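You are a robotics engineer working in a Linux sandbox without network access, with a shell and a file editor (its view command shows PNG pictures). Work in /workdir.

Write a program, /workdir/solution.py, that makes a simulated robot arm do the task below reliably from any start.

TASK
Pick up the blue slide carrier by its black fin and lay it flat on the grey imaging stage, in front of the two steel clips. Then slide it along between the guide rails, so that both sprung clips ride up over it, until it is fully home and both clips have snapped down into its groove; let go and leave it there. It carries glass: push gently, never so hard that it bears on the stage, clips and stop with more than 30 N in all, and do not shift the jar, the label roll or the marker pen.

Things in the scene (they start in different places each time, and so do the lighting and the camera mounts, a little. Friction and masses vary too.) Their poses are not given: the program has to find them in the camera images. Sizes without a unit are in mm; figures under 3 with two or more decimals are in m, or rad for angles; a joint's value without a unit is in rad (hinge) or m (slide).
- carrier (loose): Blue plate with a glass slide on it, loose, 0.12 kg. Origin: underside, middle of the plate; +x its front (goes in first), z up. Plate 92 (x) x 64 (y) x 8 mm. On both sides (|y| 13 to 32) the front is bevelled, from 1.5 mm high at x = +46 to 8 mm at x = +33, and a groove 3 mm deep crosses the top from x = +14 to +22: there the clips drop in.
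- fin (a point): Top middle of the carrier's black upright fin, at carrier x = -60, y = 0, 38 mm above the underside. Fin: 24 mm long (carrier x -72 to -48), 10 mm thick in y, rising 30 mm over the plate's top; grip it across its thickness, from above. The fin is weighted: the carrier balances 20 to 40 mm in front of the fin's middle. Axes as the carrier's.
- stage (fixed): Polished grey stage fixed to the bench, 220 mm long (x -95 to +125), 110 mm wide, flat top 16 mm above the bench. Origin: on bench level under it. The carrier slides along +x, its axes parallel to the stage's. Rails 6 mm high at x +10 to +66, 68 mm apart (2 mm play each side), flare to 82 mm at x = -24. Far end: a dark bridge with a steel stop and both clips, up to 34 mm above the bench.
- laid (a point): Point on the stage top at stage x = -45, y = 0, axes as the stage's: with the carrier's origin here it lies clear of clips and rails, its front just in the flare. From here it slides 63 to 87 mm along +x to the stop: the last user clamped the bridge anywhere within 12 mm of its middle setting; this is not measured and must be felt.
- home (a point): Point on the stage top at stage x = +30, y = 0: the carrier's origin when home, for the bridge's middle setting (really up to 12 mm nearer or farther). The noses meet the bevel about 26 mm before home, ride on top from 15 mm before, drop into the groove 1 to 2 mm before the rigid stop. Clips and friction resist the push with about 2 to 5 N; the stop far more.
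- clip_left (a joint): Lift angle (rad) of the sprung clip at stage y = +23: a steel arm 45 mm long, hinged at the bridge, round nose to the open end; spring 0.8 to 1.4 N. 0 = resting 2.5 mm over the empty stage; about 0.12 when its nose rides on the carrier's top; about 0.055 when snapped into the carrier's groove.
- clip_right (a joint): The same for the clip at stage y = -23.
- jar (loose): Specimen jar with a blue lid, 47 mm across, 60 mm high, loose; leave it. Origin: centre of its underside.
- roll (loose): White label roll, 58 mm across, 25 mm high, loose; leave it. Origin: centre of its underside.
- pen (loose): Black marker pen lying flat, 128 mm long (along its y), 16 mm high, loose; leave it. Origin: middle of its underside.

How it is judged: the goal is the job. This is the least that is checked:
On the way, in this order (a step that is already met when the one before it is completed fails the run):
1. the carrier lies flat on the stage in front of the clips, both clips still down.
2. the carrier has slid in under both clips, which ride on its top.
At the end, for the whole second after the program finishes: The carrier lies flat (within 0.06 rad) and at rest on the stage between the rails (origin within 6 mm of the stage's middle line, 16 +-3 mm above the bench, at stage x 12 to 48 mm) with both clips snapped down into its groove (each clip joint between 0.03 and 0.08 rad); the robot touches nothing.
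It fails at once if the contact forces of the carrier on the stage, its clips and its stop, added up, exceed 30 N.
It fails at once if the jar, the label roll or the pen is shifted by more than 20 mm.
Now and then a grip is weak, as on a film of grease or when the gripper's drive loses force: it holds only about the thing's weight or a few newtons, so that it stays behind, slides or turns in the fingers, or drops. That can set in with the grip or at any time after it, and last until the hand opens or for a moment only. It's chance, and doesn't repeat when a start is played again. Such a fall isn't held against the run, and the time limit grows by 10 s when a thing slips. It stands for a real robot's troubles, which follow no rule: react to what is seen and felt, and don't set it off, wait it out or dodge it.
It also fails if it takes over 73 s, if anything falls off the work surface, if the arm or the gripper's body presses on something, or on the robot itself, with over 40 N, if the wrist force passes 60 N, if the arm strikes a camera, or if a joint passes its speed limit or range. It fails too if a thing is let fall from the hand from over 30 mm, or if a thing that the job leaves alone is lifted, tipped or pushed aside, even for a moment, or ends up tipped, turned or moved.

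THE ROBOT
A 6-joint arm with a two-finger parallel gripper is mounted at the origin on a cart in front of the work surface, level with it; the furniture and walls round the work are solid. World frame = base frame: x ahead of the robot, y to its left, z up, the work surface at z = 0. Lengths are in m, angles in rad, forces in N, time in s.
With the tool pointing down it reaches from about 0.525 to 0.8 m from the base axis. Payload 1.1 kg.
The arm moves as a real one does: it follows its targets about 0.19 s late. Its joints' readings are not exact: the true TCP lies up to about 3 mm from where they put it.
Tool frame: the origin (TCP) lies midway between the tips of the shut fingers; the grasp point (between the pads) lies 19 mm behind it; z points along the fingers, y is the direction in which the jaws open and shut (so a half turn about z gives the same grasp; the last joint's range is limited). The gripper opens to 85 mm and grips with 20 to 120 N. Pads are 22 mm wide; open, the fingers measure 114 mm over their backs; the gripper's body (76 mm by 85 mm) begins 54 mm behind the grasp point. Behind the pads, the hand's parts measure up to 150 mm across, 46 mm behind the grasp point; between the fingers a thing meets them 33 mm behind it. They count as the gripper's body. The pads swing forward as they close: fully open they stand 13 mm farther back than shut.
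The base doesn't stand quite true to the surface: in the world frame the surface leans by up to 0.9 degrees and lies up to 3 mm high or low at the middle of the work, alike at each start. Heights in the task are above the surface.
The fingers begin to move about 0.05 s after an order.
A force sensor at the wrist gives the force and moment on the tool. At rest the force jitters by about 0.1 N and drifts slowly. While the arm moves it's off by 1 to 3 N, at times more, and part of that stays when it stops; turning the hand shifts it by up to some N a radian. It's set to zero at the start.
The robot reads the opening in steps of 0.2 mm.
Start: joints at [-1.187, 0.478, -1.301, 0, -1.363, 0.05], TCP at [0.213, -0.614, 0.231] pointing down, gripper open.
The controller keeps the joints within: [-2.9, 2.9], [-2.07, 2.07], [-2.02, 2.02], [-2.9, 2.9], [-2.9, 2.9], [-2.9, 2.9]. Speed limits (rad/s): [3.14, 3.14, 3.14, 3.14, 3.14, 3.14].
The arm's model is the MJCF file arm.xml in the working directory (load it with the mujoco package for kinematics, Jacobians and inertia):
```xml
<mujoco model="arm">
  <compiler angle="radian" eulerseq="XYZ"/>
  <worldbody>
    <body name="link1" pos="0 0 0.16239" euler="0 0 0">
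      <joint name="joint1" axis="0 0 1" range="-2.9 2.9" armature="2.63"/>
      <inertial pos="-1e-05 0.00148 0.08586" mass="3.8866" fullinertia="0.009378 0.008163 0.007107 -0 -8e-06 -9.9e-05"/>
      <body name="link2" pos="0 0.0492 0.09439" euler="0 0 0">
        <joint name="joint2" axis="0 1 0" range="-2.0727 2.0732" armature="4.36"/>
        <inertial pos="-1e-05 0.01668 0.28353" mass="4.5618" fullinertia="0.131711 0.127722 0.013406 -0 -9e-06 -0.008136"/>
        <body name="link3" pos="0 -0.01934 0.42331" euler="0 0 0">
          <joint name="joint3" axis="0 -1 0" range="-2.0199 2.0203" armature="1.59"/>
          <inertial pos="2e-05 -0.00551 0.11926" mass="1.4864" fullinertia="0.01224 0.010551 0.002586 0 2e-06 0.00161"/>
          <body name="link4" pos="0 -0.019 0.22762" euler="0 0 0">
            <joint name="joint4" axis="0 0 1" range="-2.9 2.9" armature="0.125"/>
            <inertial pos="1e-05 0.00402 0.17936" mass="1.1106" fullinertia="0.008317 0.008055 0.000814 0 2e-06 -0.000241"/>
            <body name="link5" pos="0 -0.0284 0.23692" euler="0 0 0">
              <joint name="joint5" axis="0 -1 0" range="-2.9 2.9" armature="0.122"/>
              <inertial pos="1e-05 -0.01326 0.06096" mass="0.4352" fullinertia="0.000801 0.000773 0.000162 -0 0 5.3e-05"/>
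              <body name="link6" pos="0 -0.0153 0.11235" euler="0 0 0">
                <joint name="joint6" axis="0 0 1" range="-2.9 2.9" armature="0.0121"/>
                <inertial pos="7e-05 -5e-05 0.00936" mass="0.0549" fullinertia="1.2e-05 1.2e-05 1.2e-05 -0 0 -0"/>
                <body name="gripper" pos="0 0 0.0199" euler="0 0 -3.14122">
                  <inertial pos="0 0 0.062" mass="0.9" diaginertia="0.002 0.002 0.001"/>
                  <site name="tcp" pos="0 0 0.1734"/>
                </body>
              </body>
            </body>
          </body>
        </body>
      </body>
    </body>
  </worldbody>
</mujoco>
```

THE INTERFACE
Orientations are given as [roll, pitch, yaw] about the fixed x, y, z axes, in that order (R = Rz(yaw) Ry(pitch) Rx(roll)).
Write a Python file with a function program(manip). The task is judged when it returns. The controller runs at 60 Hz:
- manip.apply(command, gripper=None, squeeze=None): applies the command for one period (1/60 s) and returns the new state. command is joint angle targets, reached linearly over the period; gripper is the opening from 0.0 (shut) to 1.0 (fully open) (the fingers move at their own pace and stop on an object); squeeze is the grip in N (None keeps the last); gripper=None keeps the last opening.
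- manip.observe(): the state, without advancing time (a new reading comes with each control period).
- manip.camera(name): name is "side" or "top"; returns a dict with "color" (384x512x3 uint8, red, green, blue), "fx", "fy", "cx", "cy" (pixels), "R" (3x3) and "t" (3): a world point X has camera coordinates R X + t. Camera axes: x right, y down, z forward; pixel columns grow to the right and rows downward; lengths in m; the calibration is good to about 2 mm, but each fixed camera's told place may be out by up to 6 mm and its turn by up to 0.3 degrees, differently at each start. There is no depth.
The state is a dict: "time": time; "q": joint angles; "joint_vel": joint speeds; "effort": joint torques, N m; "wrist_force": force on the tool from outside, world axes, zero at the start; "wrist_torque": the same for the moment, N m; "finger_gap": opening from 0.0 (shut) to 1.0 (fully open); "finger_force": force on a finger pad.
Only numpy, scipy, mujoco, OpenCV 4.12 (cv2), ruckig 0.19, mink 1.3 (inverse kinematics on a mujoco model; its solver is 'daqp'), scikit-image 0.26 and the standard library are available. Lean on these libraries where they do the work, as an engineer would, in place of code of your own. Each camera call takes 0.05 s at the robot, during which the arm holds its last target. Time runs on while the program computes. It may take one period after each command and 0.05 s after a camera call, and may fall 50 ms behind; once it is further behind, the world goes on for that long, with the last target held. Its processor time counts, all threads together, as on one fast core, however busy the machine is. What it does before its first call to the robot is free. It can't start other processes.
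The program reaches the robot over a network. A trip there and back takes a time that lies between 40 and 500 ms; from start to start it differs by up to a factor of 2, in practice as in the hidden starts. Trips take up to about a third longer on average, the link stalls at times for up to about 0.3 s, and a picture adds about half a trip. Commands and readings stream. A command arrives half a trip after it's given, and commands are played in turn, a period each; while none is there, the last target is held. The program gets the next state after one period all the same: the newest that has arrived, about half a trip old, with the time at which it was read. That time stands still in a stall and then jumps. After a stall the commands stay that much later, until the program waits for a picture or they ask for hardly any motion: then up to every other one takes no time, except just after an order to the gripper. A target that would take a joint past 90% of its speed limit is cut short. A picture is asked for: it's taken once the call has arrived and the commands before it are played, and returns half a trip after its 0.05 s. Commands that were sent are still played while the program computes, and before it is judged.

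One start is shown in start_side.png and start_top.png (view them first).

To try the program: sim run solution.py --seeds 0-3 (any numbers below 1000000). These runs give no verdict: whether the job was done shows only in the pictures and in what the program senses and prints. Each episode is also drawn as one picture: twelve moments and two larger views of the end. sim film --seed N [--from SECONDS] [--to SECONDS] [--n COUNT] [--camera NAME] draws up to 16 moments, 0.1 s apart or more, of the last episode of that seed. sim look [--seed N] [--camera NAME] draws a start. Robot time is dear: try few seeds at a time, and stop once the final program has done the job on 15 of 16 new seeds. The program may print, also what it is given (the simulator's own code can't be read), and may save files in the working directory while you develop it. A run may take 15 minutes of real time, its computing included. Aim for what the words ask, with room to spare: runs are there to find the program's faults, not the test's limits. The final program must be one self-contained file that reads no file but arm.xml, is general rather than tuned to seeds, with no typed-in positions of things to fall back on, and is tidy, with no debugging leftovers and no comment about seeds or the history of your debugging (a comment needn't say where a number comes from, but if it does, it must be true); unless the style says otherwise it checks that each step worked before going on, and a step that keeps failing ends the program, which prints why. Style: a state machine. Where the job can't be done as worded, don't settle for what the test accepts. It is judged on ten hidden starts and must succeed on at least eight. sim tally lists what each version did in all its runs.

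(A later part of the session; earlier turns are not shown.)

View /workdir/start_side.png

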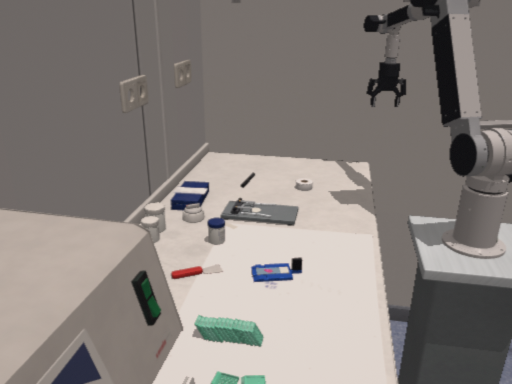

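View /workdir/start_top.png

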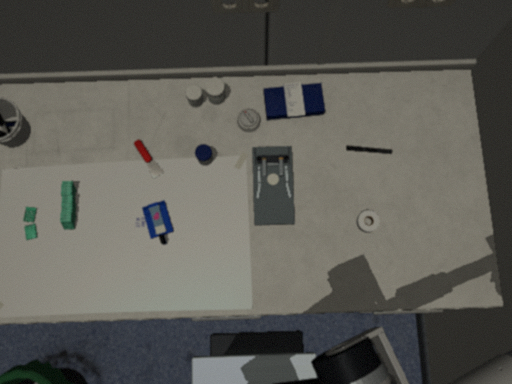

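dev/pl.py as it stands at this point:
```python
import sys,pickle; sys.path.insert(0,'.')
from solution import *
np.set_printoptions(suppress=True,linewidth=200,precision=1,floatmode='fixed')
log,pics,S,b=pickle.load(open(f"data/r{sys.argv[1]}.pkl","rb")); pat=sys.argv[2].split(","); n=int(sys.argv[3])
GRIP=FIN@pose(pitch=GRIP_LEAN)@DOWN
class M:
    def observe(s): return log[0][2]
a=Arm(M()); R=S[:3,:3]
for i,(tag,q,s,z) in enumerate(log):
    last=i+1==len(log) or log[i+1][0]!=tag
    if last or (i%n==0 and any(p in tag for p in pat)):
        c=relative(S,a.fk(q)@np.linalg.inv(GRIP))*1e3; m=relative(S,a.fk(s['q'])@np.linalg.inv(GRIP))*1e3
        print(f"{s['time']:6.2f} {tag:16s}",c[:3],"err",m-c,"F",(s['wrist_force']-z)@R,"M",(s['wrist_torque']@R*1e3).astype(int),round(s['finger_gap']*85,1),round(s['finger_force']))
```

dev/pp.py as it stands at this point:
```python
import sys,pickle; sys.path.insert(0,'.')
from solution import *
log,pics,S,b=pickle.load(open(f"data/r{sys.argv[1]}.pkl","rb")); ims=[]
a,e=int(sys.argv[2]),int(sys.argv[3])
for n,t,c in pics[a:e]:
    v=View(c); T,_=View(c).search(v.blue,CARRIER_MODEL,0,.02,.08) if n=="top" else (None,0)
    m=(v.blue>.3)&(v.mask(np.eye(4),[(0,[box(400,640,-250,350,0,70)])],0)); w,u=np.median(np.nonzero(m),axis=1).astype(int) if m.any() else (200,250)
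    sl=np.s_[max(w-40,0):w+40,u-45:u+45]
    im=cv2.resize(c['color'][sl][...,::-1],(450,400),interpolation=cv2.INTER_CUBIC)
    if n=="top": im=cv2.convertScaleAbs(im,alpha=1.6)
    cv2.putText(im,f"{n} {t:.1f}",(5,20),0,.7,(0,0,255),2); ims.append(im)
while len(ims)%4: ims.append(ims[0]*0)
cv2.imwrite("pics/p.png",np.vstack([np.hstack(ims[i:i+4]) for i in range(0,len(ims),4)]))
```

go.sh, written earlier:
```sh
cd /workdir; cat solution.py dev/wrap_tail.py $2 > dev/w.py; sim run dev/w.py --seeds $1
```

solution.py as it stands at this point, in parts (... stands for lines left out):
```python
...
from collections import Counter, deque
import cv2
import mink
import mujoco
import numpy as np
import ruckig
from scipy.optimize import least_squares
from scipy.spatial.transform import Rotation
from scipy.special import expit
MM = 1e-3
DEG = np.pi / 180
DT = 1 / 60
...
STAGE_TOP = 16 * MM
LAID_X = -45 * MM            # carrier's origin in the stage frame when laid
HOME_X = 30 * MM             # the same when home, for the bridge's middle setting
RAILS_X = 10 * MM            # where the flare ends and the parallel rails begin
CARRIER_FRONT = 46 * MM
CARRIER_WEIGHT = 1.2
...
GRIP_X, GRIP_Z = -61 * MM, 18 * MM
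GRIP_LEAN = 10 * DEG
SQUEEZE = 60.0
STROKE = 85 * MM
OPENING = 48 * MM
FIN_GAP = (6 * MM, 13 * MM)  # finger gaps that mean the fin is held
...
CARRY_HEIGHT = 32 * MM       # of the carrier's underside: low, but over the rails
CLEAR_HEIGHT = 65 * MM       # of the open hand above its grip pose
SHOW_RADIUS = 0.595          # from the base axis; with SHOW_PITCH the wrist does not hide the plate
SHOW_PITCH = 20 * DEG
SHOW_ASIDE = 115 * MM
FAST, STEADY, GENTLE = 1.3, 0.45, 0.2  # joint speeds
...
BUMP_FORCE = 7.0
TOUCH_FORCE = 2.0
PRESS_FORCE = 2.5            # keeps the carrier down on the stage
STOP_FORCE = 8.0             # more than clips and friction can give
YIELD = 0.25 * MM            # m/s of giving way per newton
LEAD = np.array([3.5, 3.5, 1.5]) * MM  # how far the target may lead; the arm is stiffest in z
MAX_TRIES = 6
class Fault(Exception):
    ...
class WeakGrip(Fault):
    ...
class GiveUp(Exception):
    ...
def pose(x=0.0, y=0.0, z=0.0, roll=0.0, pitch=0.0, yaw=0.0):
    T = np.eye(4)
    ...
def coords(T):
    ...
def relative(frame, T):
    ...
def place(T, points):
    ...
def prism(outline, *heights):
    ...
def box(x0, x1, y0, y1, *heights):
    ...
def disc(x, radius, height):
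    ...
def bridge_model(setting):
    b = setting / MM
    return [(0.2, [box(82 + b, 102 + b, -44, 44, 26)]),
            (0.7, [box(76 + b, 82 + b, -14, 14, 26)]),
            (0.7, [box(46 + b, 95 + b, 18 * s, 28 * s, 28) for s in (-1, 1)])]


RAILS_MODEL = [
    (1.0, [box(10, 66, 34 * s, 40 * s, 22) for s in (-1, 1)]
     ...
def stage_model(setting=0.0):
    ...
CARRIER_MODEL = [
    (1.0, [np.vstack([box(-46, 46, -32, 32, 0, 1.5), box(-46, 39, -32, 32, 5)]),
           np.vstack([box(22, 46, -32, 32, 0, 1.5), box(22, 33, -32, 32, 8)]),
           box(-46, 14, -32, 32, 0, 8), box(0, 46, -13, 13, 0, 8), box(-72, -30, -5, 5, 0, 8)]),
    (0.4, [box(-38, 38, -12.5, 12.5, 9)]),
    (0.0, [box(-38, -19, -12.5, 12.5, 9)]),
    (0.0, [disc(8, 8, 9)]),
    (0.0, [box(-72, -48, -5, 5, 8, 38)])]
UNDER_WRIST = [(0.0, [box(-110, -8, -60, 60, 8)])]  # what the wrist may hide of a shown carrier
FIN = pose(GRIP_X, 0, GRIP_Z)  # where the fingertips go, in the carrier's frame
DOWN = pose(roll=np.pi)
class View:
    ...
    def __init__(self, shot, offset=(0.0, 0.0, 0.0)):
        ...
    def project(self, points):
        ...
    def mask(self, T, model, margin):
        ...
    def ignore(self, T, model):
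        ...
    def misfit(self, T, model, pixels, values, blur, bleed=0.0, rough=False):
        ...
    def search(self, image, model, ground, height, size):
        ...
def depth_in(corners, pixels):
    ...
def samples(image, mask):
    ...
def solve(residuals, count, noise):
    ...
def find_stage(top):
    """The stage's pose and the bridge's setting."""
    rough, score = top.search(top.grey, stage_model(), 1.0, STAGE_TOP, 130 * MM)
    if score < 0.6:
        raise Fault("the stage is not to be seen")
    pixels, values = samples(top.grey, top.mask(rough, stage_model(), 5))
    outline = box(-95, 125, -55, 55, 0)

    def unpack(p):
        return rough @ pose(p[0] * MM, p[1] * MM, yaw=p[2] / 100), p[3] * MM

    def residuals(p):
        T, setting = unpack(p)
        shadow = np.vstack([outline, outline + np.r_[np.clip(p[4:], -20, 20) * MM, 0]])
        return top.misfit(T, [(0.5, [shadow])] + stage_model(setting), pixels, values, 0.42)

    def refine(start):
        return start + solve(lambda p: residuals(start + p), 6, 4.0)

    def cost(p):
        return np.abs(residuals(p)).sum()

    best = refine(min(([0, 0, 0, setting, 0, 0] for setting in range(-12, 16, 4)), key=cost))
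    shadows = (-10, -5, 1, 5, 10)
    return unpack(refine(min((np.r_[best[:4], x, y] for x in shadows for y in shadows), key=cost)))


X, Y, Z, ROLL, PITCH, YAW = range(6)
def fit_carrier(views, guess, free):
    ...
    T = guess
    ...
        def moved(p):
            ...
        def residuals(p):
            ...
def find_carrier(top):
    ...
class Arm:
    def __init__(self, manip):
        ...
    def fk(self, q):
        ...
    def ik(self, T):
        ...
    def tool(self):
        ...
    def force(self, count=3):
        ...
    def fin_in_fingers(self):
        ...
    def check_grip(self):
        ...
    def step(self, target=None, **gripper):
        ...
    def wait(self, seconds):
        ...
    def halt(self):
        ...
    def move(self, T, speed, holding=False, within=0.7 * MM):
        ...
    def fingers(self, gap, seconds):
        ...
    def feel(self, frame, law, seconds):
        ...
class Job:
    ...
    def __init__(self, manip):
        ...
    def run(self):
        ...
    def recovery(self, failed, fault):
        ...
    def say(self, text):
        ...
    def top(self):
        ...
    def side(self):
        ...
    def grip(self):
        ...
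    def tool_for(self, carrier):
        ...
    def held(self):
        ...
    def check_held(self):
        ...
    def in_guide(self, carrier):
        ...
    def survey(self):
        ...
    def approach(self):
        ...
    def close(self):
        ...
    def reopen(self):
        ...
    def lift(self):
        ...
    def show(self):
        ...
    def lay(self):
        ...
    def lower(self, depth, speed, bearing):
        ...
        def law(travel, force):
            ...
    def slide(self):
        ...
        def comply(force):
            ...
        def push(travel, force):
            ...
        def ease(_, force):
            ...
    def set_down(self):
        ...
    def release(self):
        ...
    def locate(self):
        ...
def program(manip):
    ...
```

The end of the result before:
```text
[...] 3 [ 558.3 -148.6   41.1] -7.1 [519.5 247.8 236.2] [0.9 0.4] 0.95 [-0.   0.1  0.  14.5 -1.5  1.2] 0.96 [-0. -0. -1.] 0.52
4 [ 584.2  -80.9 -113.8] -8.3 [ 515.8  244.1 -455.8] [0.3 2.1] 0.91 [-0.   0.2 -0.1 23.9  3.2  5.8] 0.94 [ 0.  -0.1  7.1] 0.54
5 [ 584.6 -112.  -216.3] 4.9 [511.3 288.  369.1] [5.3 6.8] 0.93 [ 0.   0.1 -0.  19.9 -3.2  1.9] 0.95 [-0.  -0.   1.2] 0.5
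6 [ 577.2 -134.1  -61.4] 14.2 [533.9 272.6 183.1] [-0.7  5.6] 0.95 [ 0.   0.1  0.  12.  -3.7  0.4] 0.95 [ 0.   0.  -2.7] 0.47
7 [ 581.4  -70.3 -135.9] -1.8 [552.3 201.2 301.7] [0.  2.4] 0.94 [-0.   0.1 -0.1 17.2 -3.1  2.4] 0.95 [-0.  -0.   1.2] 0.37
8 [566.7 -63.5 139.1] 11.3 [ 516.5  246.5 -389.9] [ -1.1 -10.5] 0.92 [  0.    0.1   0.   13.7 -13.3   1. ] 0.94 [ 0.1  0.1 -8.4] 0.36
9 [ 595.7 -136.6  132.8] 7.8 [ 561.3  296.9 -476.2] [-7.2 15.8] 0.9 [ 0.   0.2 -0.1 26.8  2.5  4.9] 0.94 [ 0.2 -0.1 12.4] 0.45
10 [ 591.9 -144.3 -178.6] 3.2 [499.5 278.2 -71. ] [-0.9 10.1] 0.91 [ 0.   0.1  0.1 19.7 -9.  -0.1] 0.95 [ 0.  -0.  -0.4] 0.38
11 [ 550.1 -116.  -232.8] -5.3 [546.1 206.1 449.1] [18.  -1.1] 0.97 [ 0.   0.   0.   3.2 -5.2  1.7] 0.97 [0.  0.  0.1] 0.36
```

```bash
cd /workdir; sed -i 's/box(82 + b, 102 + b/box(85 + b, 105 + b/; s/box(76 + b, 82 + b/box(79 + b, 85 + b/; s/box(46 + b, 95 + b/box(49 + b, 98 + b/; s/range(-12, 16, 4)/range(-12, 13, 4)/' solution.py; bash dev/go.sh 1-4
```

```text
seed 1: ran (29.65 s, 0.69 s of it while the program computed)
  peaks (forces smoothed over 0.04 s; joint_speed as a share of its limit): {'wrist_N': 9.25, 'joint_speed': 0.41}
  printed:
      0.0 s  DBG [569.7 -57.7   0.    0.    0.  218.2] -5.1 [514.8 297.8   0.    0.    0.   46.4] [ 2.5 -1.9  3.2] 0.95
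      5.8 s  DBG held [ 1.8  0.  -6.1  0.   9.6 -0. ] 0.95
      7.8 s  DBG held [ 1.7  0.  -4.7 -0.  20.3  0. ] 0.93
      7.8 s  DBG show [ 3.5 10.   0.  -0.   0.  -8.3] 0.92
     10.1 s  DBG held [ 0.3  0.  -1.3 -0.  20.6 -0. ] 0.94
     14.9 s  DBG touch [-45.   -0.5  16.   -1.4   0.3   1.2]
     14.9 s  DBG held [ 0.4 -0.  -0.7  0.  -2.8 -0. ] 0.91
     24.4 s  DBG stop left -1.3 [-8.1  1.   5.2]
     27.8 s  DBG locate [ 25.3  -1.2  15.3 -12.1  -1.7  19.5] 0.95
     27.8 s  DBG final [25.2 -1.  16.   0.   0.  17.9] short -0.3
     27.8 s  the carrier is home
    log 2
seed 2: ran (45.03 s, 1.08 s of it while the program computed)
  peaks (forces smoothed over 0.04 s; joint_speed as a share of its limit): {'wrist_N': 9.38, 'joint_speed': 0.41}
  printed:
      0.0 s  DBG [ 570.1 -136.     0.     0.     0.  -206.7] 2.4 [ 545.7  222.6    0.     0.     0.  -227.9] [ 1.1  4.4 -6.6] 0.93
      5.8 s  DBG held [ 0.7  0.  -7.2  0.  57.3  0. ] 0.92
      6.2 s  lift: the carrier has slipped in the fingers
     13.9 s  DBG locate [-97.1 352.1   0.1  19.   -5.9  -8.5] 0.95
     13.9 s  DBG final [-97.1 352.1   0.    0.    0.  -13. ] short 129.5
     19.4 s  DBG held [ 2.4  0.  -3.1 -0.  -1.9 -0. ] 0.92
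     21.4 s  DBG held [ 2.9  0.  -6.3 -0.   1.1  0. ] 0.92
     21.4 s  DBG show [ 0.8  3.3 -0.  -0.   0.  -0.4] 0.97
     23.7 s  DBG held [ 2.   0.  -2.9  0.   4.8 -0. ] 0.92
     28.8 s  DBG touch [-44.9  -0.2  15.8  -0.6  -0.    0.5]
     28.8 s  DBG held [  2.7  -0.   -2.1   0.  -10.5   0. ] 0.91
     39.6 s  DBG stop left 0.4 [-8.  -0.9  5.4]
     43.0 s  DBG locate [ 32.3   0.6  14.6  27.2 -12.3  -1.9] 0.94
     43.0 s  DBG final [31.9  0.5 16.   0.   0.  -1.2] short 0.6
     43.0 s  the carrier is home
    log 5
seed 3: ran (44.5 s, 1.03 s of it while the program computed)
  peaks (forces smoothed over 0.04 s; joint_speed as a share of its limit): {'wrist_N': 9.03, 'joint_speed': 0.41}
  printed:
      0.0 s  DBG [ 558.3 -148.6    0.     0.     0.    41.1] -10.1 [519.5 247.8   0.    0.    0.  236.2] [ 0.9  0.2 -0.1] 0.95
      5.8 s  DBG held [-1.  -0.  -2.4  0.  55.8  0. ] 0.92
      6.2 s  lift: the carrier has slipped in the fingers
     14.0 s  DBG locate [-20.7 395.3   0.1  10.3   0.8 205.3] 0.96
     14.0 s  DBG final [-20.7 395.2   0.    0.    0.  203.7] short 40.6
     19.5 s  DBG held [ 0.3 -0.   1.8  0.   7.7 -0. ] 0.92
     21.7 s  DBG held [2.3 0.  3.8 0.  6.1 0. ] 0.93
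     21.7 s  DBG show [ 2.4 -3.8  0.  -0.   0.  12. ] 0.97
     24.1 s  DBG held [-1.9  0.   2.5 -0.   9.  -0. ] 0.91
     29.1 s  DBG touch [-44.9  -0.3  15.9  -1.   -0.    0.9]
     29.1 s  DBG held [-1.9 -0.   2.8 -0.  -7.8  0. ] 0.89
     39.0 s  DBG stop left -0.5 [-8.  -0.3  5. ]
     42.5 s  DBG locate [18.8 -0.9 19.5 -7.6  7.7  4.3] 0.95
     42.5 s  DBG final [19.6 -1.2 16.   0.   0.   4.6] short 0.3
     42.5 s  the carrier is home
    log 4
seed 4: ran (33.11 s, 0.76 s of it while the program computed)
  peaks (forces smoothed over 0.04 s; joint_speed as a share of its limit): {'wrist_N': 9.23, 'joint_speed': 0.41}
  printed:
      0.0 s  DBG [ 584.6 -112.     0.     0.     0.  -216.3] 1.9 [511.3 288.    0.    0.    0.  369.1] [ 5.8  2.7 -2.8] 0.93
      6.1 s  DBG held [-0.6  0.  -1.2 -0.   4.8  0. ] 0.90
      8.2 s  DBG held [ 0.3 -0.  -2.9 -0.   5.3 -0. ] 0.92
      8.2 s  DBG show [-2.4  2.1  0.  -0.   0.   2.7] 0.96
     10.6 s  DBG held [ 3.3  0.  -3.1 -0.   4.2  0. ] 0.92
     15.5 s  DBG touch [-44.9  -0.1  16.2  -0.4  -0.    0.4]
     15.5 s  DBG held [ 3.8 -0.  -2.6  0.  -4.   0. ] 0.90
     27.8 s  DBG stop left -1.8 [-8.  -0.7  5.5]
     31.1 s  DBG locate [33.5  0.3 14.1 19.6  5.3  0.5] 0.94
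     31.1 s  DBG final [33.   0.3 16.   0.   0.   1.6] short -1.0
     31.1 s  the carrier is home
    log 3
seed 1 drawn, picture: /workdir/pics/film_19_1.png
seed 2 drawn, picture: /workdir/pics/film_19_2.png
seed 3 drawn, picture: /workdir/pics/film_19_3.png
seed 4 drawn, picture: /workdir/pics/film_19_4.png
4 run
```

View /workdir/pics/film_19_2.png

```bash
cd /workdir; python3 dev/pl.py 5 lift,set_down,close 8 | awk '$1<12'; python3 dev/pl.py 3 slide,release:fing 10 | awk '$1>19'; python3 dev/pp.py 5 1 9
```

View /workdir/pics/p.png

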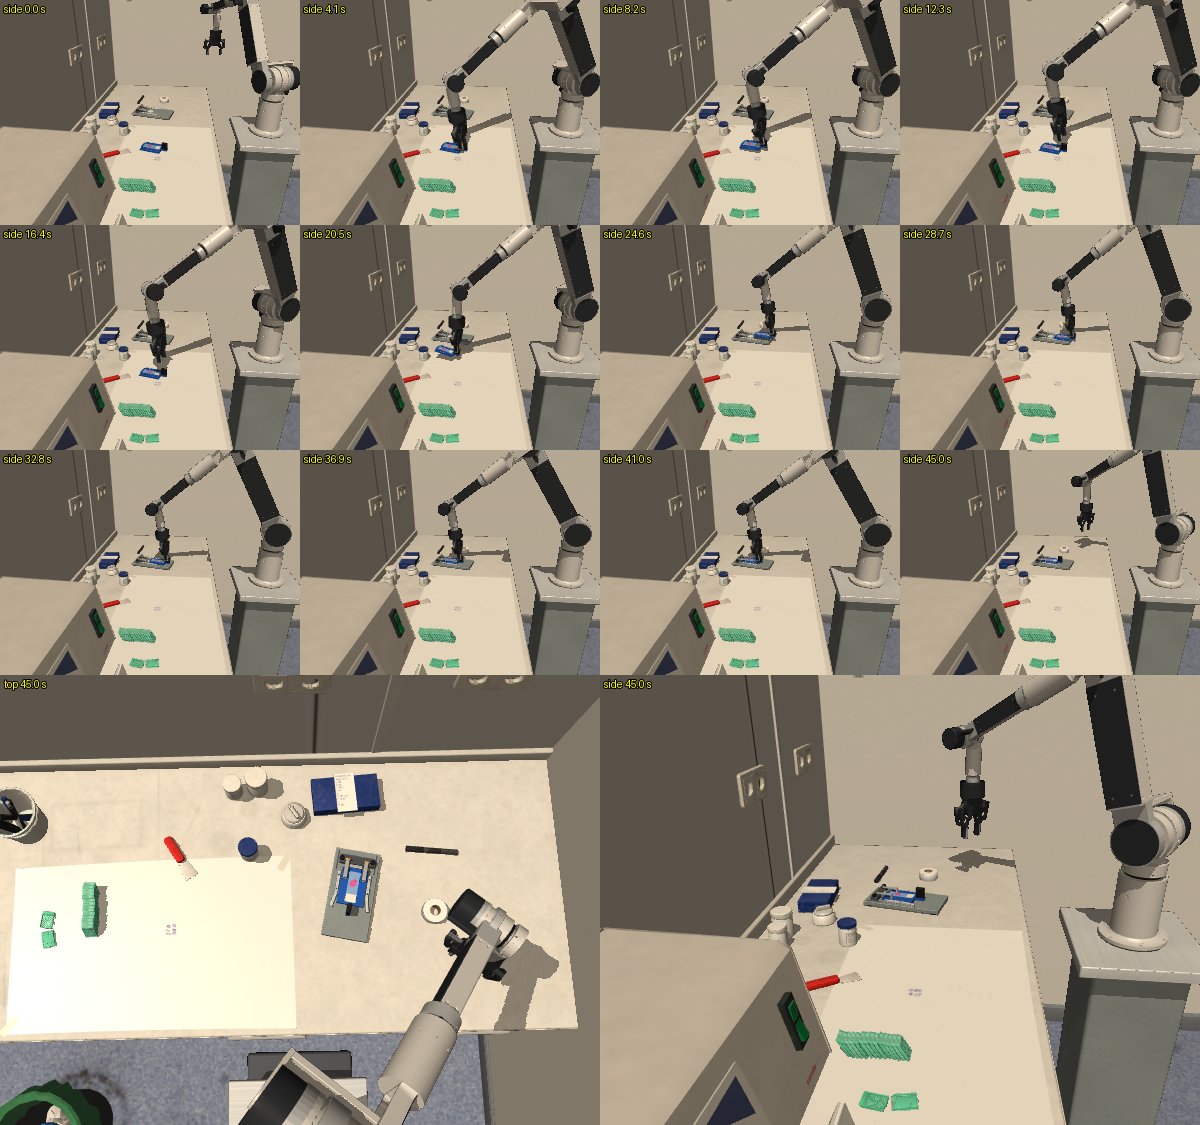

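```text
  0.65 approach:approach [-216.1 -593.4  222.9] err [-0.1 -0.1  0.0 -0.5 -0.1  0.2] F [-0.1 -0.1  0.0] M [-3  4  0] 85.0 0
  3.81 approach:move    [-96.7 346.2  -0.0] err [ 0.2  0.1  0.7  0.3 -0.6  0.1] F [-0.2  0.4  0.2] M [   0 -113   -3] 48.0 0
  3.86 close:fingers    [-96.7 346.2  -0.0] err [ 0.2  0.2  0.6  0.4 -0.7  0.1] F [ 0.1 -0.0  1.4] M [  -5 -121    0] 48.0 0
  3.99 close:fingers    [-96.7 346.2  -0.0] err [ 0.2  0.1  0.4  0.3 -0.5  0.1] F [0.2 0.2 1.0] M [  -5 -124    0] 44.7 0
  4.12 close:fingers    [-96.7 346.2  -0.0] err [ 0.1  0.1  0.2  0.2 -0.3  0.0] F [ 0.0 -0.0  1.2] M [  -4 -112    8] 36.6 0
  4.26 close:fingers    [-96.7 346.2  -0.0] err [ 0.0  0.0  0.1  0.1 -0.1  0.0] F [0.2 0.0 1.3] M [  -8 -111   -7] 28.4 0
  4.39 close:fingers    [-96.7 346.2  -0.0] err [ 0.0 -0.0  0.0 -0.1 -0.1  0.2] F [-1.1 -0.5  2.1] M [-163   -6   30] 20.3 1
  4.53 close:fingers    [-96.7 346.2  -0.0] err [ 0.1 -0.1  0.0 -0.5 -0.3  0.5] F [-0.4  0.0  1.6] M [-115  -94   12] 12.1 0
  4.61 close:fingers    [-96.7 346.2  -0.0] err [ 0.2 -0.1  0.2 -0.3 -0.6  0.8] F [-0.3 -0.0  9.1] M [-79 163 -10] 8.5 59
  4.66 close:wait       [-96.7 346.2  -0.0] err [ 0.2 -0.1  0.2 -0.3 -0.6  0.9] F [-0.1  0.2  8.8] M [-60 145 -22] 8.5 59
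  4.79 close:wait       [-96.7 346.2  -0.0] err [ 0.2 -0.1  0.1 -0.4 -0.6  0.8] F [0.5 0.3 4.8] M [ 18 -84 -11] 8.5 59
  4.92 close:wait       [-96.7 346.2  -0.0] err [ 0.1 -0.1 -0.0 -0.3 -0.4  0.6] F [ 0.3 -0.0  1.5] M [ -41 -173    0] 9.4 24
  4.97 close:wait       [-96.7 346.2  -0.0] err [ 0.1 -0.1 -0.0 -0.3 -0.4  0.6] F [ 0.3 -0.1  1.3] M [ -49 -183    9] 9.4 24
  5.06 lift:move        [-96.7 346.2   0.3] err [ 0.1 -0.1 -0.4 -0.3 -0.4  0.6] F [0.4 0.1 1.3] M [ -55 -171    4] 9.4 24
  5.19 lift:move        [-96.6 346.3   5.3] err [-0.0 -0.1 -5.3 -0.2 -0.3  0.4] F [ 0.5 -0.0  1.2] M [ -64 -164   -5] 9.4 24
  5.33 lift:move        [-96.5 346.3  16.4] err [ -1.3   0.1 -15.8   0.8   2.7  -2.0] F [ 0.3  0.6 -0.7] M [   9 -153   -1] 9.4 24
  5.46 lift:move        [-96.6 346.2  27.3] err [ -1.6  -0.6 -20.1  -1.3   3.5  -1.0] F [-0.1 -0.5 -1.4] M [ -24 -130    1] 8.2 60
  5.59 lift:move        [-96.6 346.2  31.8] err [ -0.5   0.2 -13.0   0.2   1.2  -0.6] F [-0.9  1.0  0.2] M [   0 -134    0] 8.2 64
  5.72 lift:move        [-96.6 346.1  32.0] err [ 0.1  0.6 -4.1  1.5 -0.4 -0.4] F [0.5 0.0 0.5] M [  17 -129   -2] 8.2 64
  5.79 lift:move        [-96.6 346.1  32.0] err [ 0.1  0.5 -1.9  1.1 -0.7 -0.1] F [ 0.2  0.4 -0.3] M [  -9 -138    2] 8.2 64
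  5.94 halt:halt        [-96.5 346.6  30.1] err [-0.4 -0.2  1.3 -0.7  1.2 -0.2] F [-0.2  0.2 -0.3] M [   3 -126   -1] 8.2 64
  6.21 halt:wait        [-96.5 346.6  30.1] err [ 0.1 -0.1  1.2 -0.4 -0.3  0.0] F [ 0.1  0.2 -0.3] M [  -1 -136   -7] 8.2 64
  6.26 set_down:move    [-96.5 346.6  30.1] err [ 0.2 -0.1  0.9 -0.2 -0.6  0.1] F [ 0.3 -0.2 -0.1] M [  -6 -136    3] 8.2 64
  6.39 set_down:move    [-96.4 346.5  31.2] err [ 0.2  0.1 -0.5  0.9 -1.3  0.1] F [ 0.1  0.1 -0.5] M [   3 -125   10] 8.2 64
  6.53 set_down:move    [-96.4 346.5  31.3] err [ 0.2  0.2 -0.7  1.1 -1.2  0.0] F [ 0.1 -0.0 -0.3] M [   8 -138   -7] 8.2 64
  6.62 set_down:move    [-96.4 346.5  31.3] err [-0.1 -0.1 -0.7  0.2 -0.2  0.3] F [ 0.1 -0.2 -0.2] M [ -11 -125   -6] 8.2 64
  6.66 set_down:feel    [-96.4 346.5  31.0] err [-0.2 -0.1 -0.4  0.2  0.1  0.3] F [-0.1 -0.1 -0.3] M [  -6 -133   -3] 8.2 64
  6.79 set_down:feel    [-96.4 346.5  30.0] err [-0.1 -0.0  0.9 -0.1  0.1  0.2] F [ 0.2  0.3 -0.4] M [  -9 -126    4] 8.2 64
  6.92 set_down:feel    [-96.4 346.5  28.9] err [-0.1 -0.0  1.9 -0.0  0.2  0.1] F [0.3 0.3 0.1] M [  -4 -129    6] 8.2 64
  7.06 set_down:feel    [-96.4 346.5  27.8] err [ 0.0  0.1  2.2  0.1  0.1 -0.1] F [ 0.2  0.2 -0.2] M [   1 -131   -7] 8.2 64
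  7.19 set_down:feel    [-96.4 346.5  26.8] err [ 0.3  0.2  2.3  0.2 -0.5 -0.1] F [ 0.3  0.1 -0.1] M [  -6 -124    4] 8.2 64
  7.32 set_down:feel    [-96.4 346.5  25.7] err [ 0.6  0.4  2.5  0.4 -1.0  0.1] F [-0.5 -0.1 -0.2] M [   1 -132    0] 8.2 64
  7.46 set_down:feel    [-96.4 346.5  24.6] err [ 0.2  0.2  2.1  0.3 -0.3 -0.1] F [ 0.1  0.2 -0.1] M [  -9 -136   -3] 8.2 64
  7.59 set_down:feel    [-96.4 346.5  23.6] err [ 0.1  0.1  2.0  0.0 -0.2  0.1] F [0.1 0.1 0.2] M [  -3 -132    0] 8.2 64
  7.72 set_down:feel    [-96.4 346.5  22.5] err [ 0.1  0.0  1.9  0.0 -0.1  0.1] F [ 0.1 -0.1 -0.4] M [  -7 -130   -6] 8.2 64
  7.86 set_down:feel    [-96.4 346.5  21.4] err [ 0.0  0.0  1.9  0.0 -0.0 -0.0] F [-0.3 -0.1  0.0] M [  -4 -134  -12] 8.2 64
  7.98 set_down:feel    [-96.4 346.5  20.4] err [ 0.0  0.0  2.0 -0.1 -0.0  0.1] F [-0.0  0.2  0.0] M [  -7 -130  -10] 8.2 64
  8.12 set_down:feel    [-96.4 346.5  19.3] err [ 0.0  0.0  1.9 -0.0 -0.0  0.1] F [0.3 0.4 0.3] M [ -14 -132   -1] 8.2 64
  8.26 set_down:feel    [-96.4 346.5  18.2] err [-0.0  0.0  1.9  0.0  0.0  0.0] F [ 0.1  0.3 -0.2] M [  -3 -130    5] 8.2 64
  8.39 set_down:feel    [-96.4 346.5  17.2] err [-0.0  0.0  1.9 -0.0 -0.0  0.0] F [ 0.3  0.2 -0.3] M [  -7 -130   -4] 8.2 64
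  8.53 set_down:feel    [-96.4 346.5  16.1] err [-0.0  0.0  1.9 -0.0  0.0  0.0] F [ 0.5  0.1 -0.1] M [ -17 -133  -18] 8.2 64
  8.66 set_down:feel    [-96.4 346.5  15.0] err [-0.0  0.0  1.9 -0.0 -0.0  0.0] F [ 0.3  0.2 -0.2] M [  -4 -123    0] 8.2 64
  8.79 set_down:feel    [-96.4 346.5  14.0] err [-0.0  0.0  1.9 -0.0 -0.0  0.1] F [0.2 0.1 0.2] M [ -12 -127   -3] 8.2 64
  8.93 set_down:feel    [-96.4 346.5  12.9] err [-0.0  0.0  1.9 -0.0 -0.0  0.1] F [ 0.1  0.2 -0.2] M [   7 -136    9] 8.2 64
  9.06 set_down:feel    [-96.4 346.5  11.8] err [-0.0  0.0  1.9 -0.0 -0.0  0.1] F [ 0.2 -0.0  0.1] M [  -2 -139  -11] 8.2 64
  9.19 set_down:feel    [-96.4 346.5  10.8] err [-0.0  0.0  1.9 -0.0  0.0  0.1] F [ 0.3  0.3 -0.3] M [   0 -133    0] 8.2 64
  9.32 set_down:feel    [-96.4 346.5   9.7] err [-0.0  0.0  1.9  0.0 -0.0  0.1] F [ 0.4  0.1 -0.1] M [  -3 -131   -3] 8.2 64
  9.46 set_down:feel    [-96.4 346.5   8.6] err [ 0.0 -0.0  1.9 -0.0 -0.0  0.0] F [0.3 0.3 0.2] M [  -7 -138   -2] 8.2 64
  9.59 set_down:feel    [-96.4 346.5   7.6] err [ 0.0 -0.0  1.9  0.0  0.0 -0.1] F [ 0.0 -0.2 -0.1] M [ -13 -133    6] 8.2 64
  9.72 set_down:feel    [-96.4 346.5   6.5] err [ 0.0 -0.0  1.9  0.0 -0.0 -0.0] F [ 0.2 -0.1 -0.2] M [  -7 -120   -1] 8.2 64
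  9.86 set_down:feel    [-96.4 346.5   5.4] err [ 0.0 -0.0  1.9 -0.0 -0.0 -0.0] F [ 0.1  0.2 -0.2] M [ -12 -139  -10] 8.2 64
  9.99 set_down:feel    [-96.4 346.5   4.4] err [ 0.0 -0.0  1.9  0.0 -0.0 -0.0] F [-0.4  0.2  1.0] M [   0 -128   -2] 8.2 64
 10.12 set_down:feel    [-96.4 346.5   3.3] err [ 0.3  0.1  2.3  0.1 -0.7  0.3] F [-0.6 -0.1  2.6] M [ -19 -144    0] 8.2 64
 10.26 set_down:feel    [-96.4 346.5   2.2] err [ 0.4  0.2  2.5  0.3 -0.9  0.3] F [-1.2 -0.3  4.6] M [ -38 -140   -9] 8.2 64
 10.38 set_down:feel    [-96.4 346.5   1.3] err [ 0.5  0.2  2.7  0.5 -1.2  0.3] F [-2.1 -0.0  6.5] M [ -46 -152  -13] 8.2 65
 10.39 set_down:halt    [-95.9 346.7   4.0] err [ 0.0  0.0 -0.1 -0.0 -0.0  0.0] F [-2.0  0.1  6.8] M [ -49 -162  -10] 8.2 65
 10.53 set_down:wait    [-95.9 346.7   4.0] err [ 0.1  0.0 -0.7  0.0 -0.2  0.1] F [-2.5  0.0  8.0] M [ -63 -147  -13] 8.2 65
 10.66 set_down:wait    [-95.9 346.7   4.0] err [ 0.1  0.1 -0.6  0.1 -0.4  0.2] F [-2.4 -0.1  7.7] M [ -97 -123  -20] 8.2 65
 11.36 release:fingers  [-95.9 346.7   4.0] err [-0.4 -0.1 -0.6 -0.0  1.1 -0.4] F [-0.0 -0.1  1.1] M [  -6 -116   -3] 41.3 0
 11.72 release:wait     [-95.9 346.7   4.0] err [-0.3 -0.0 -0.2  0.2  0.7 -0.5] F [0.1 0.0 1.2] M [ -16 -110   -1] 48.0 0
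 19.12 slide:feel       [-7.9 -1.2 16.8] err [-2.1 -0.1 -0.3 -0.2  0.0  0.1] F [-1.3 -0.4  4.4] M [-50  91   0] 8.5 59
 19.28 slide:feel       [-5.9 -1.2 16.9] err [-2.8  0.1 -0.4  0.2  0.1 -0.2] F [-0.9 -0.4  3.6] M [-51  26   6] 8.5 59
 19.45 slide:feel       [-3.9 -1.2 16.9] err [-3.1  0.2 -0.4  0.6  0.2 -0.5] F [-1.2 -0.1  2.5] M [-60 -58  -2] 8.5 59
 19.62 slide:feel       [-1.9 -1.2 16.9] err [-3.2  0.3 -0.3  1.1  0.3 -0.8] F [-0.4  0.0  1.9] M [ -51 -110   -3] 8.5 59
 19.78 slide:feel       [ 0.1 -1.2 16.8] err [-3.2  0.4 -0.3  1.1  0.3 -0.9] F [-0.7  0.0  1.0] M [ -33 -152   -1] 8.5 59
 19.95 slide:feel       [ 2.1 -1.2 16.8] err [-3.2  0.3 -0.2  0.8  0.2 -0.6] F [-0.3 -0.1  0.5] M [ -11 -158   -1] 8.5 59
 20.12 slide:feel       [ 4.1 -1.2 16.7] err [-3.1  0.2 -0.1  0.5  0.2 -0.4] F [-0.3 -0.0  0.6] M [  -9 -165   -3] 8.5 59
 20.28 slide:feel       [ 6.1 -1.2 16.6] err [-3.1  0.1  0.0  0.3  0.1 -0.2] F [-0.2 -0.3  1.0] M [  -9 -156   10] 8.5 59
 20.45 slide:feel       [ 8.1 -1.2 16.6] err [-3.0  0.1  0.1  0.2  0.0 -0.1] F [-0.1 -0.1  0.9] M [   0 -171    0] 8.5 59
 20.62 slide:feel       [10.1 -1.2 16.5] err [-3.0  0.0  0.2  0.0 -0.1  0.0] F [-0.1 -0.3  1.2] M [  16 -140    8] 8.5 59
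 20.78 slide:feel       [12.1 -1.2 16.5] err [-3.0 -0.0  0.2 -0.1 -0.1  0.1] F [-0.6 -0.2  1.7] M [  7 -98   8] 8.5 59
 20.95 slide:feel       [14.1 -1.2 16.4] err [-2.9 -0.1  0.3 -0.3 -0.1  0.2] F [-1.0 -0.1  2.5] M [ 10 -24   0] 8.5 59
 21.12 slide:feel       [16.1 -1.2 16.4] err [-3.2 -0.1  0.2 -0.4  0.5  0.4] F [-2.4 -0.2  4.2] M [ -5 287  22] 8.5 59
 21.28 slide:feel       [17.4 -1.2 16.6] err [-2.9 -0.1  0.0 -0.4  1.4  0.2] F [-3.7  0.1  6.1] M [ -8 537  13] 8.5 59
 21.45 slide:feel       [18.1 -1.2 16.7] err [-1.7 -0.1 -0.1 -0.4  0.8  0.3] F [-3.6 -0.1  6.7] M [ -8 623  13] 8.5 59
 21.62 slide:feel       [18.8 -1.2 16.9] err [-1.3 -0.1 -0.2 -0.4  0.5  0.2] F [-3.9 -0.2  6.2] M [-25 615  11] 8.5 59
 21.78 slide:feel       [19.7 -1.2 17.1] err [-1.5 -0.1 -0.3 -0.3  0.4  0.2] F [-3.8 -0.1  5.5] M [-44 569  11] 8.5 59
 21.95 slide:feel       [21.3 -1.2 17.2] err [-2.3 -0.0 -0.4 -0.0  0.4 -0.1] F [-3.9 -0.3  4.7] M [-60 516   3] 8.5 59
 22.12 slide:feel       [23.2 -1.2 17.2] err [-3.0  0.1 -0.5  0.4  0.5 -0.4] F [-3.5 -0.1  3.1] M [-62 457  -6] 8.5 59
 22.28 slide:feel       [25.2 -1.2 17.2] err [-3.3  0.3 -0.5  1.1  0.6 -0.8] F [-3.0 -0.1  1.6] M [-74 386 -13] 8.5 59
 22.45 slide:feel       [27.2 -1.2 17.2] err [-2.6  0.4 -0.2  1.1 -1.1 -0.7] F [-1.1  0.4 -0.4] M [-25  42  -2] 8.5 58
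 22.62 slide:feel       [28.4 -1.2 17.1] err [-2.0  0.3 -0.1  0.8 -0.4 -0.5] F [-1.1  0.2 -0.1] M [-21  49   6] 8.5 58
 22.78 slide:feel       [29.4 -1.2 17.0] err [-1.6  0.2  0.1  0.5 -0.2 -0.3] F [-1.5 -0.1 -0.0] M [-3 38 11] 8.5 58
 22.95 slide:feel       [30.3 -1.2 16.8] err [-1.4  0.1  0.1  0.3 -0.1 -0.2] F [-1.0 -0.1 -0.3] M [-2 39  5] 8.5 58
 23.12 slide:feel       [31.0 -1.2 16.7] err [-1.1  0.0  0.2  0.1 -0.2 -0.1] F [-1.4 -0.3  0.1] M [ 0 27 14] 8.5 58
 23.28 slide:feel       [31.6 -1.2 16.6] err [-0.9 -0.0  0.2 -0.0 -0.2  0.0] F [-1.2 -0.0  0.7] M [-6 27  4] 8.5 59
 23.45 slide:feel       [32.1 -1.2 16.6] err [-0.8 -0.1  0.3 -0.2 -0.2  0.2] F [-1.4 -0.3  1.3] M [20 64  3] 8.5 59
 23.62 slide:feel       [32.6 -1.2 16.5] err [-0.7 -0.1  0.3 -0.4 -0.3  0.3] F [-1.6 -0.2  1.8] M [ 28 122  11] 8.5 59
 23.78 slide:feel       [33.1 -1.2 16.5] err [-0.6 -0.1  0.3 -0.5 -0.3  0.5] F [-1.8 -0.1  2.9] M [ 41 186   9] 8.5 59
 23.95 slide:feel       [33.6 -1.2 16.6] err [-0.6 -0.2  0.3 -0.7 -0.3  0.5] F [-2.0 -0.2  3.9] M [ 54 246  12] 8.5 59
 24.12 slide:feel       [34.1 -1.2 16.6] err [-0.6 -0.2  0.2 -0.8 -0.3  0.6] F [-2.1 -0.2  4.8] M [ 47 281   9] 8.5 59
 24.28 slide:feel       [34.6 -1.2 16.7] err [-0.6 -0.3  0.1 -0.8 -0.2  0.6] F [-2.3 -0.3  5.2] M [ 19 321  10] 8.5 59
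 24.45 slide:feel       [35.0 -1.2 16.8] err [-0.5 -0.2  0.0 -0.8 -0.3  0.5] F [-2.1 -0.1  5.2] M [ 12 318  10] 8.5 59
 24.62 slide:feel       [35.4 -1.2 17.0] err [-0.4 -0.2 -0.1 -0.7 -0.4  0.5] F [-1.9 -0.3  4.7] M [-12 238   1] 8.5 59
 24.78 slide:feel       [35.8 -1.2 17.0] err [-0.5 -0.2 -0.1 -0.6 -0.5  0.4] F [-1.2 -0.4  4.2] M [-26 129   4] 8.5 59
 24.95 slide:feel       [36.3 -1.2 17.1] err [-0.5 -0.1 -0.2 -0.4 -0.6  0.3] F [-0.7 -0.3  3.0] M [-43 -14   0] 8.5 59
 25.12 slide:feel       [36.8 -1.2 17.1] err [-0.5 -0.1 -0.2 -0.2 -0.8  0.1] F [ 0.3 -0.2  1.9] M [ -42 -200   11] 8.5 59
 25.28 slide:feel       [37.3 -1.2 17.1] err [-0.4 -0.0 -0.1 -0.0 -0.9  0.0] F [1.1 0.0 0.9] M [ -57 -372  -11] 8.5 59
 25.45 slide:feel       [37.8 -1.2 17.0] err [-0.3  0.1  0.0  0.1 -1.2 -0.1] F [ 2.1  0.0 -0.5] M [ -36 -629    1] 8.5 59
 25.62 slide:feel       [38.1 -1.2 16.8] err [-0.1  0.0  0.1 -0.0 -1.0  0.3] F [ 2.6 -0.1 -0.7] M [ -11 -711   37] 8.5 58
 25.78 slide:feel       [38.4 -1.2 16.7] err [-0.4  0.0  0.2 -0.1 -0.2  0.3] F [ 2.1 -0.2  0.1] M [ -16 -617   59] 8.5 59
 25.95 slide:feel       [38.9 -1.2 16.6] err [-0.9 -0.0  0.2 -0.1  0.6  0.2] F [ 1.0 -0.3  1.6] M [  -8 -401   56] 8.5 59
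 26.12 slide:feel       [39.4 -1.2 16.6] err [-1.3 -0.0  0.2 -0.1  1.4  0.1] F [-0.9 -0.2  3.5] M [-32 -42  29] 8.5 59
 26.28 slide:feel       [39.9 -1.2 16.7] err [-1.4  0.0  0.1  0.1  1.6 -0.1] F [-2.0 -0.1  4.8] M [-61 203   0] 8.5 59
 26.45 slide:feel       [40.3 -1.2 16.8] err [-1.2  0.0  0.0  0.1  1.6 -0.1] F [-3.6 -0.3  6.5] M [-34 526  34] 8.5 59
 26.62 slide:feel       [40.4 -1.2 17.0] err [-1.4  0.0 -0.2  0.1  2.7 -0.2] F [-4.8 -0.3  7.1] M [-52 709  54] 8.5 59
 26.78 slide:feel       [40.5 -1.2 17.2] err [-1.5  0.0 -0.5  0.1  3.2 -0.3] F [-4.9 -0.3  6.3] M [-65 715  53] 8.5 59
 26.95 slide:feel       [40.7 -1.2 17.3] err [-1.7  0.0 -0.6  0.2  3.5 -0.4] F [-5.6 -0.4  6.3] M [-100  800   43] 8.5 59
 27.12 slide:feel       [40.9 -1.2 17.5] err [-1.9  0.0 -0.8  0.2  3.8 -0.5] F [-5.7 -0.4  5.7] M [-111  789   53] 8.5 59
 27.28 slide:feel       [41.3 -1.2 17.6] err [-2.3  0.0 -0.9  0.3  4.4 -0.6] F [-6.1 -0.4  5.3] M [-123  810   60] 8.5 59
 27.45 slide:feel       [41.6 -1.2 17.7] err [-2.7  0.0 -1.1  0.3  5.1 -0.7] F [-6.6 -0.8  5.3] M [-144  891   66] 8.5 59
 27.62 slide:feel       [42.0 -1.2 17.8] err [-3.0  0.0 -1.3  0.4  6.0 -0.8] F [-7.3 -0.8  5.2] M [-152  990   58] 8.5 59
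 27.77 slide:feel       [42.3 -1.2 17.9] err [-3.4  0.0 -1.4  0.5  6.8 -0.9] F [-8.2 -0.8  5.4] M [-179 1087   66] 8.5 59
 27.78 slide:halt       [38.9 -1.2 16.5] err [-0.0 -0.0 -0.0  0.0  0.1 -0.0] F [-8.1 -0.7  5.6] M [-168 1095   55] 8.5 59
 27.95 slide:wait       [38.9 -1.2 16.5] err [-0.0  0.0 -0.0  0.1  0.8 -0.1] F [-7.0 -0.6  5.4] M [-134  880   63] 8.5 59
 28.05 slide:wait       [38.9 -1.2 16.5] err [-0.0  0.0 -0.0  0.1  0.8 -0.1] F [-5.7 -0.5  4.6] M [-114  603   48] 8.5 59
 28.12 slide:feel       [38.8 -1.2 16.6] err [ 0.1  0.0 -0.1  0.1  0.8 -0.1] F [-5.2 -0.5  4.6] M [-115  521   41] 8.5 59
 28.28 slide:feel       [38.6 -1.2 16.6] err [ 0.3  0.0 -0.1  0.1  0.8 -0.1] F [-4.8 -0.6  4.6] M [-102  428   51] 8.5 59
 28.35 slide:feel       [38.5 -1.2 16.7] err [ 0.4  0.0 -0.2  0.0  0.8 -0.1] F [-3.7 -0.3  4.6] M [-71 239  55] 8.5 59
 28.45 release:fingers  [38.5 -1.2 16.7] err [ 0.4  0.0 -0.2  0.0  0.6 -0.0] F [-3.6 -0.0  5.5] M [-51 272  45] 8.5 59
 28.62 release:fingers  [38.5 -1.2 16.7] err [ 0.7  0.6 -0.5  1.9 -1.3 -1.3] F [-0.4 -0.0  1.7] M [   7 -128    1] 15.4 0
 28.78 release:fingers  [38.5 -1.2 16.7] err [ 0.5  0.5 -0.4  1.6 -1.3 -1.1] F [-0.1  0.1  1.5] M [   7 -142    4] 25.0 0
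 28.95 release:fingers  [38.5 -1.2 16.7] err [ 0.3  0.2 -0.1  0.9 -0.7 -0.6] F [-0.3 -0.2  1.8] M [   0 -125    7] 34.8 0
 29.05 release:fingers  [38.5 -1.2 16.7] err [ 0.2 -0.0 -0.0  0.1 -0.5 -0.1] F [-0.2 -0.3  1.7] M [  -9 -134    7] 40.4 0
 29.43 release:wait     [38.5 -1.2 16.7] err [ 0.0 -0.0 -0.0  0.1 -0.1 -0.1] F [-0.2 -0.1  1.4] M [  -5 -141    6] 48.0 0
 31.10 release:move     [ -58.0 -290.9  122.9] err [ 9.2 13.4 -1.3 -7.8 12.5 33.3] F [-0.2 -0.5  0.9] M [-103   40    4] 48.0 0
```

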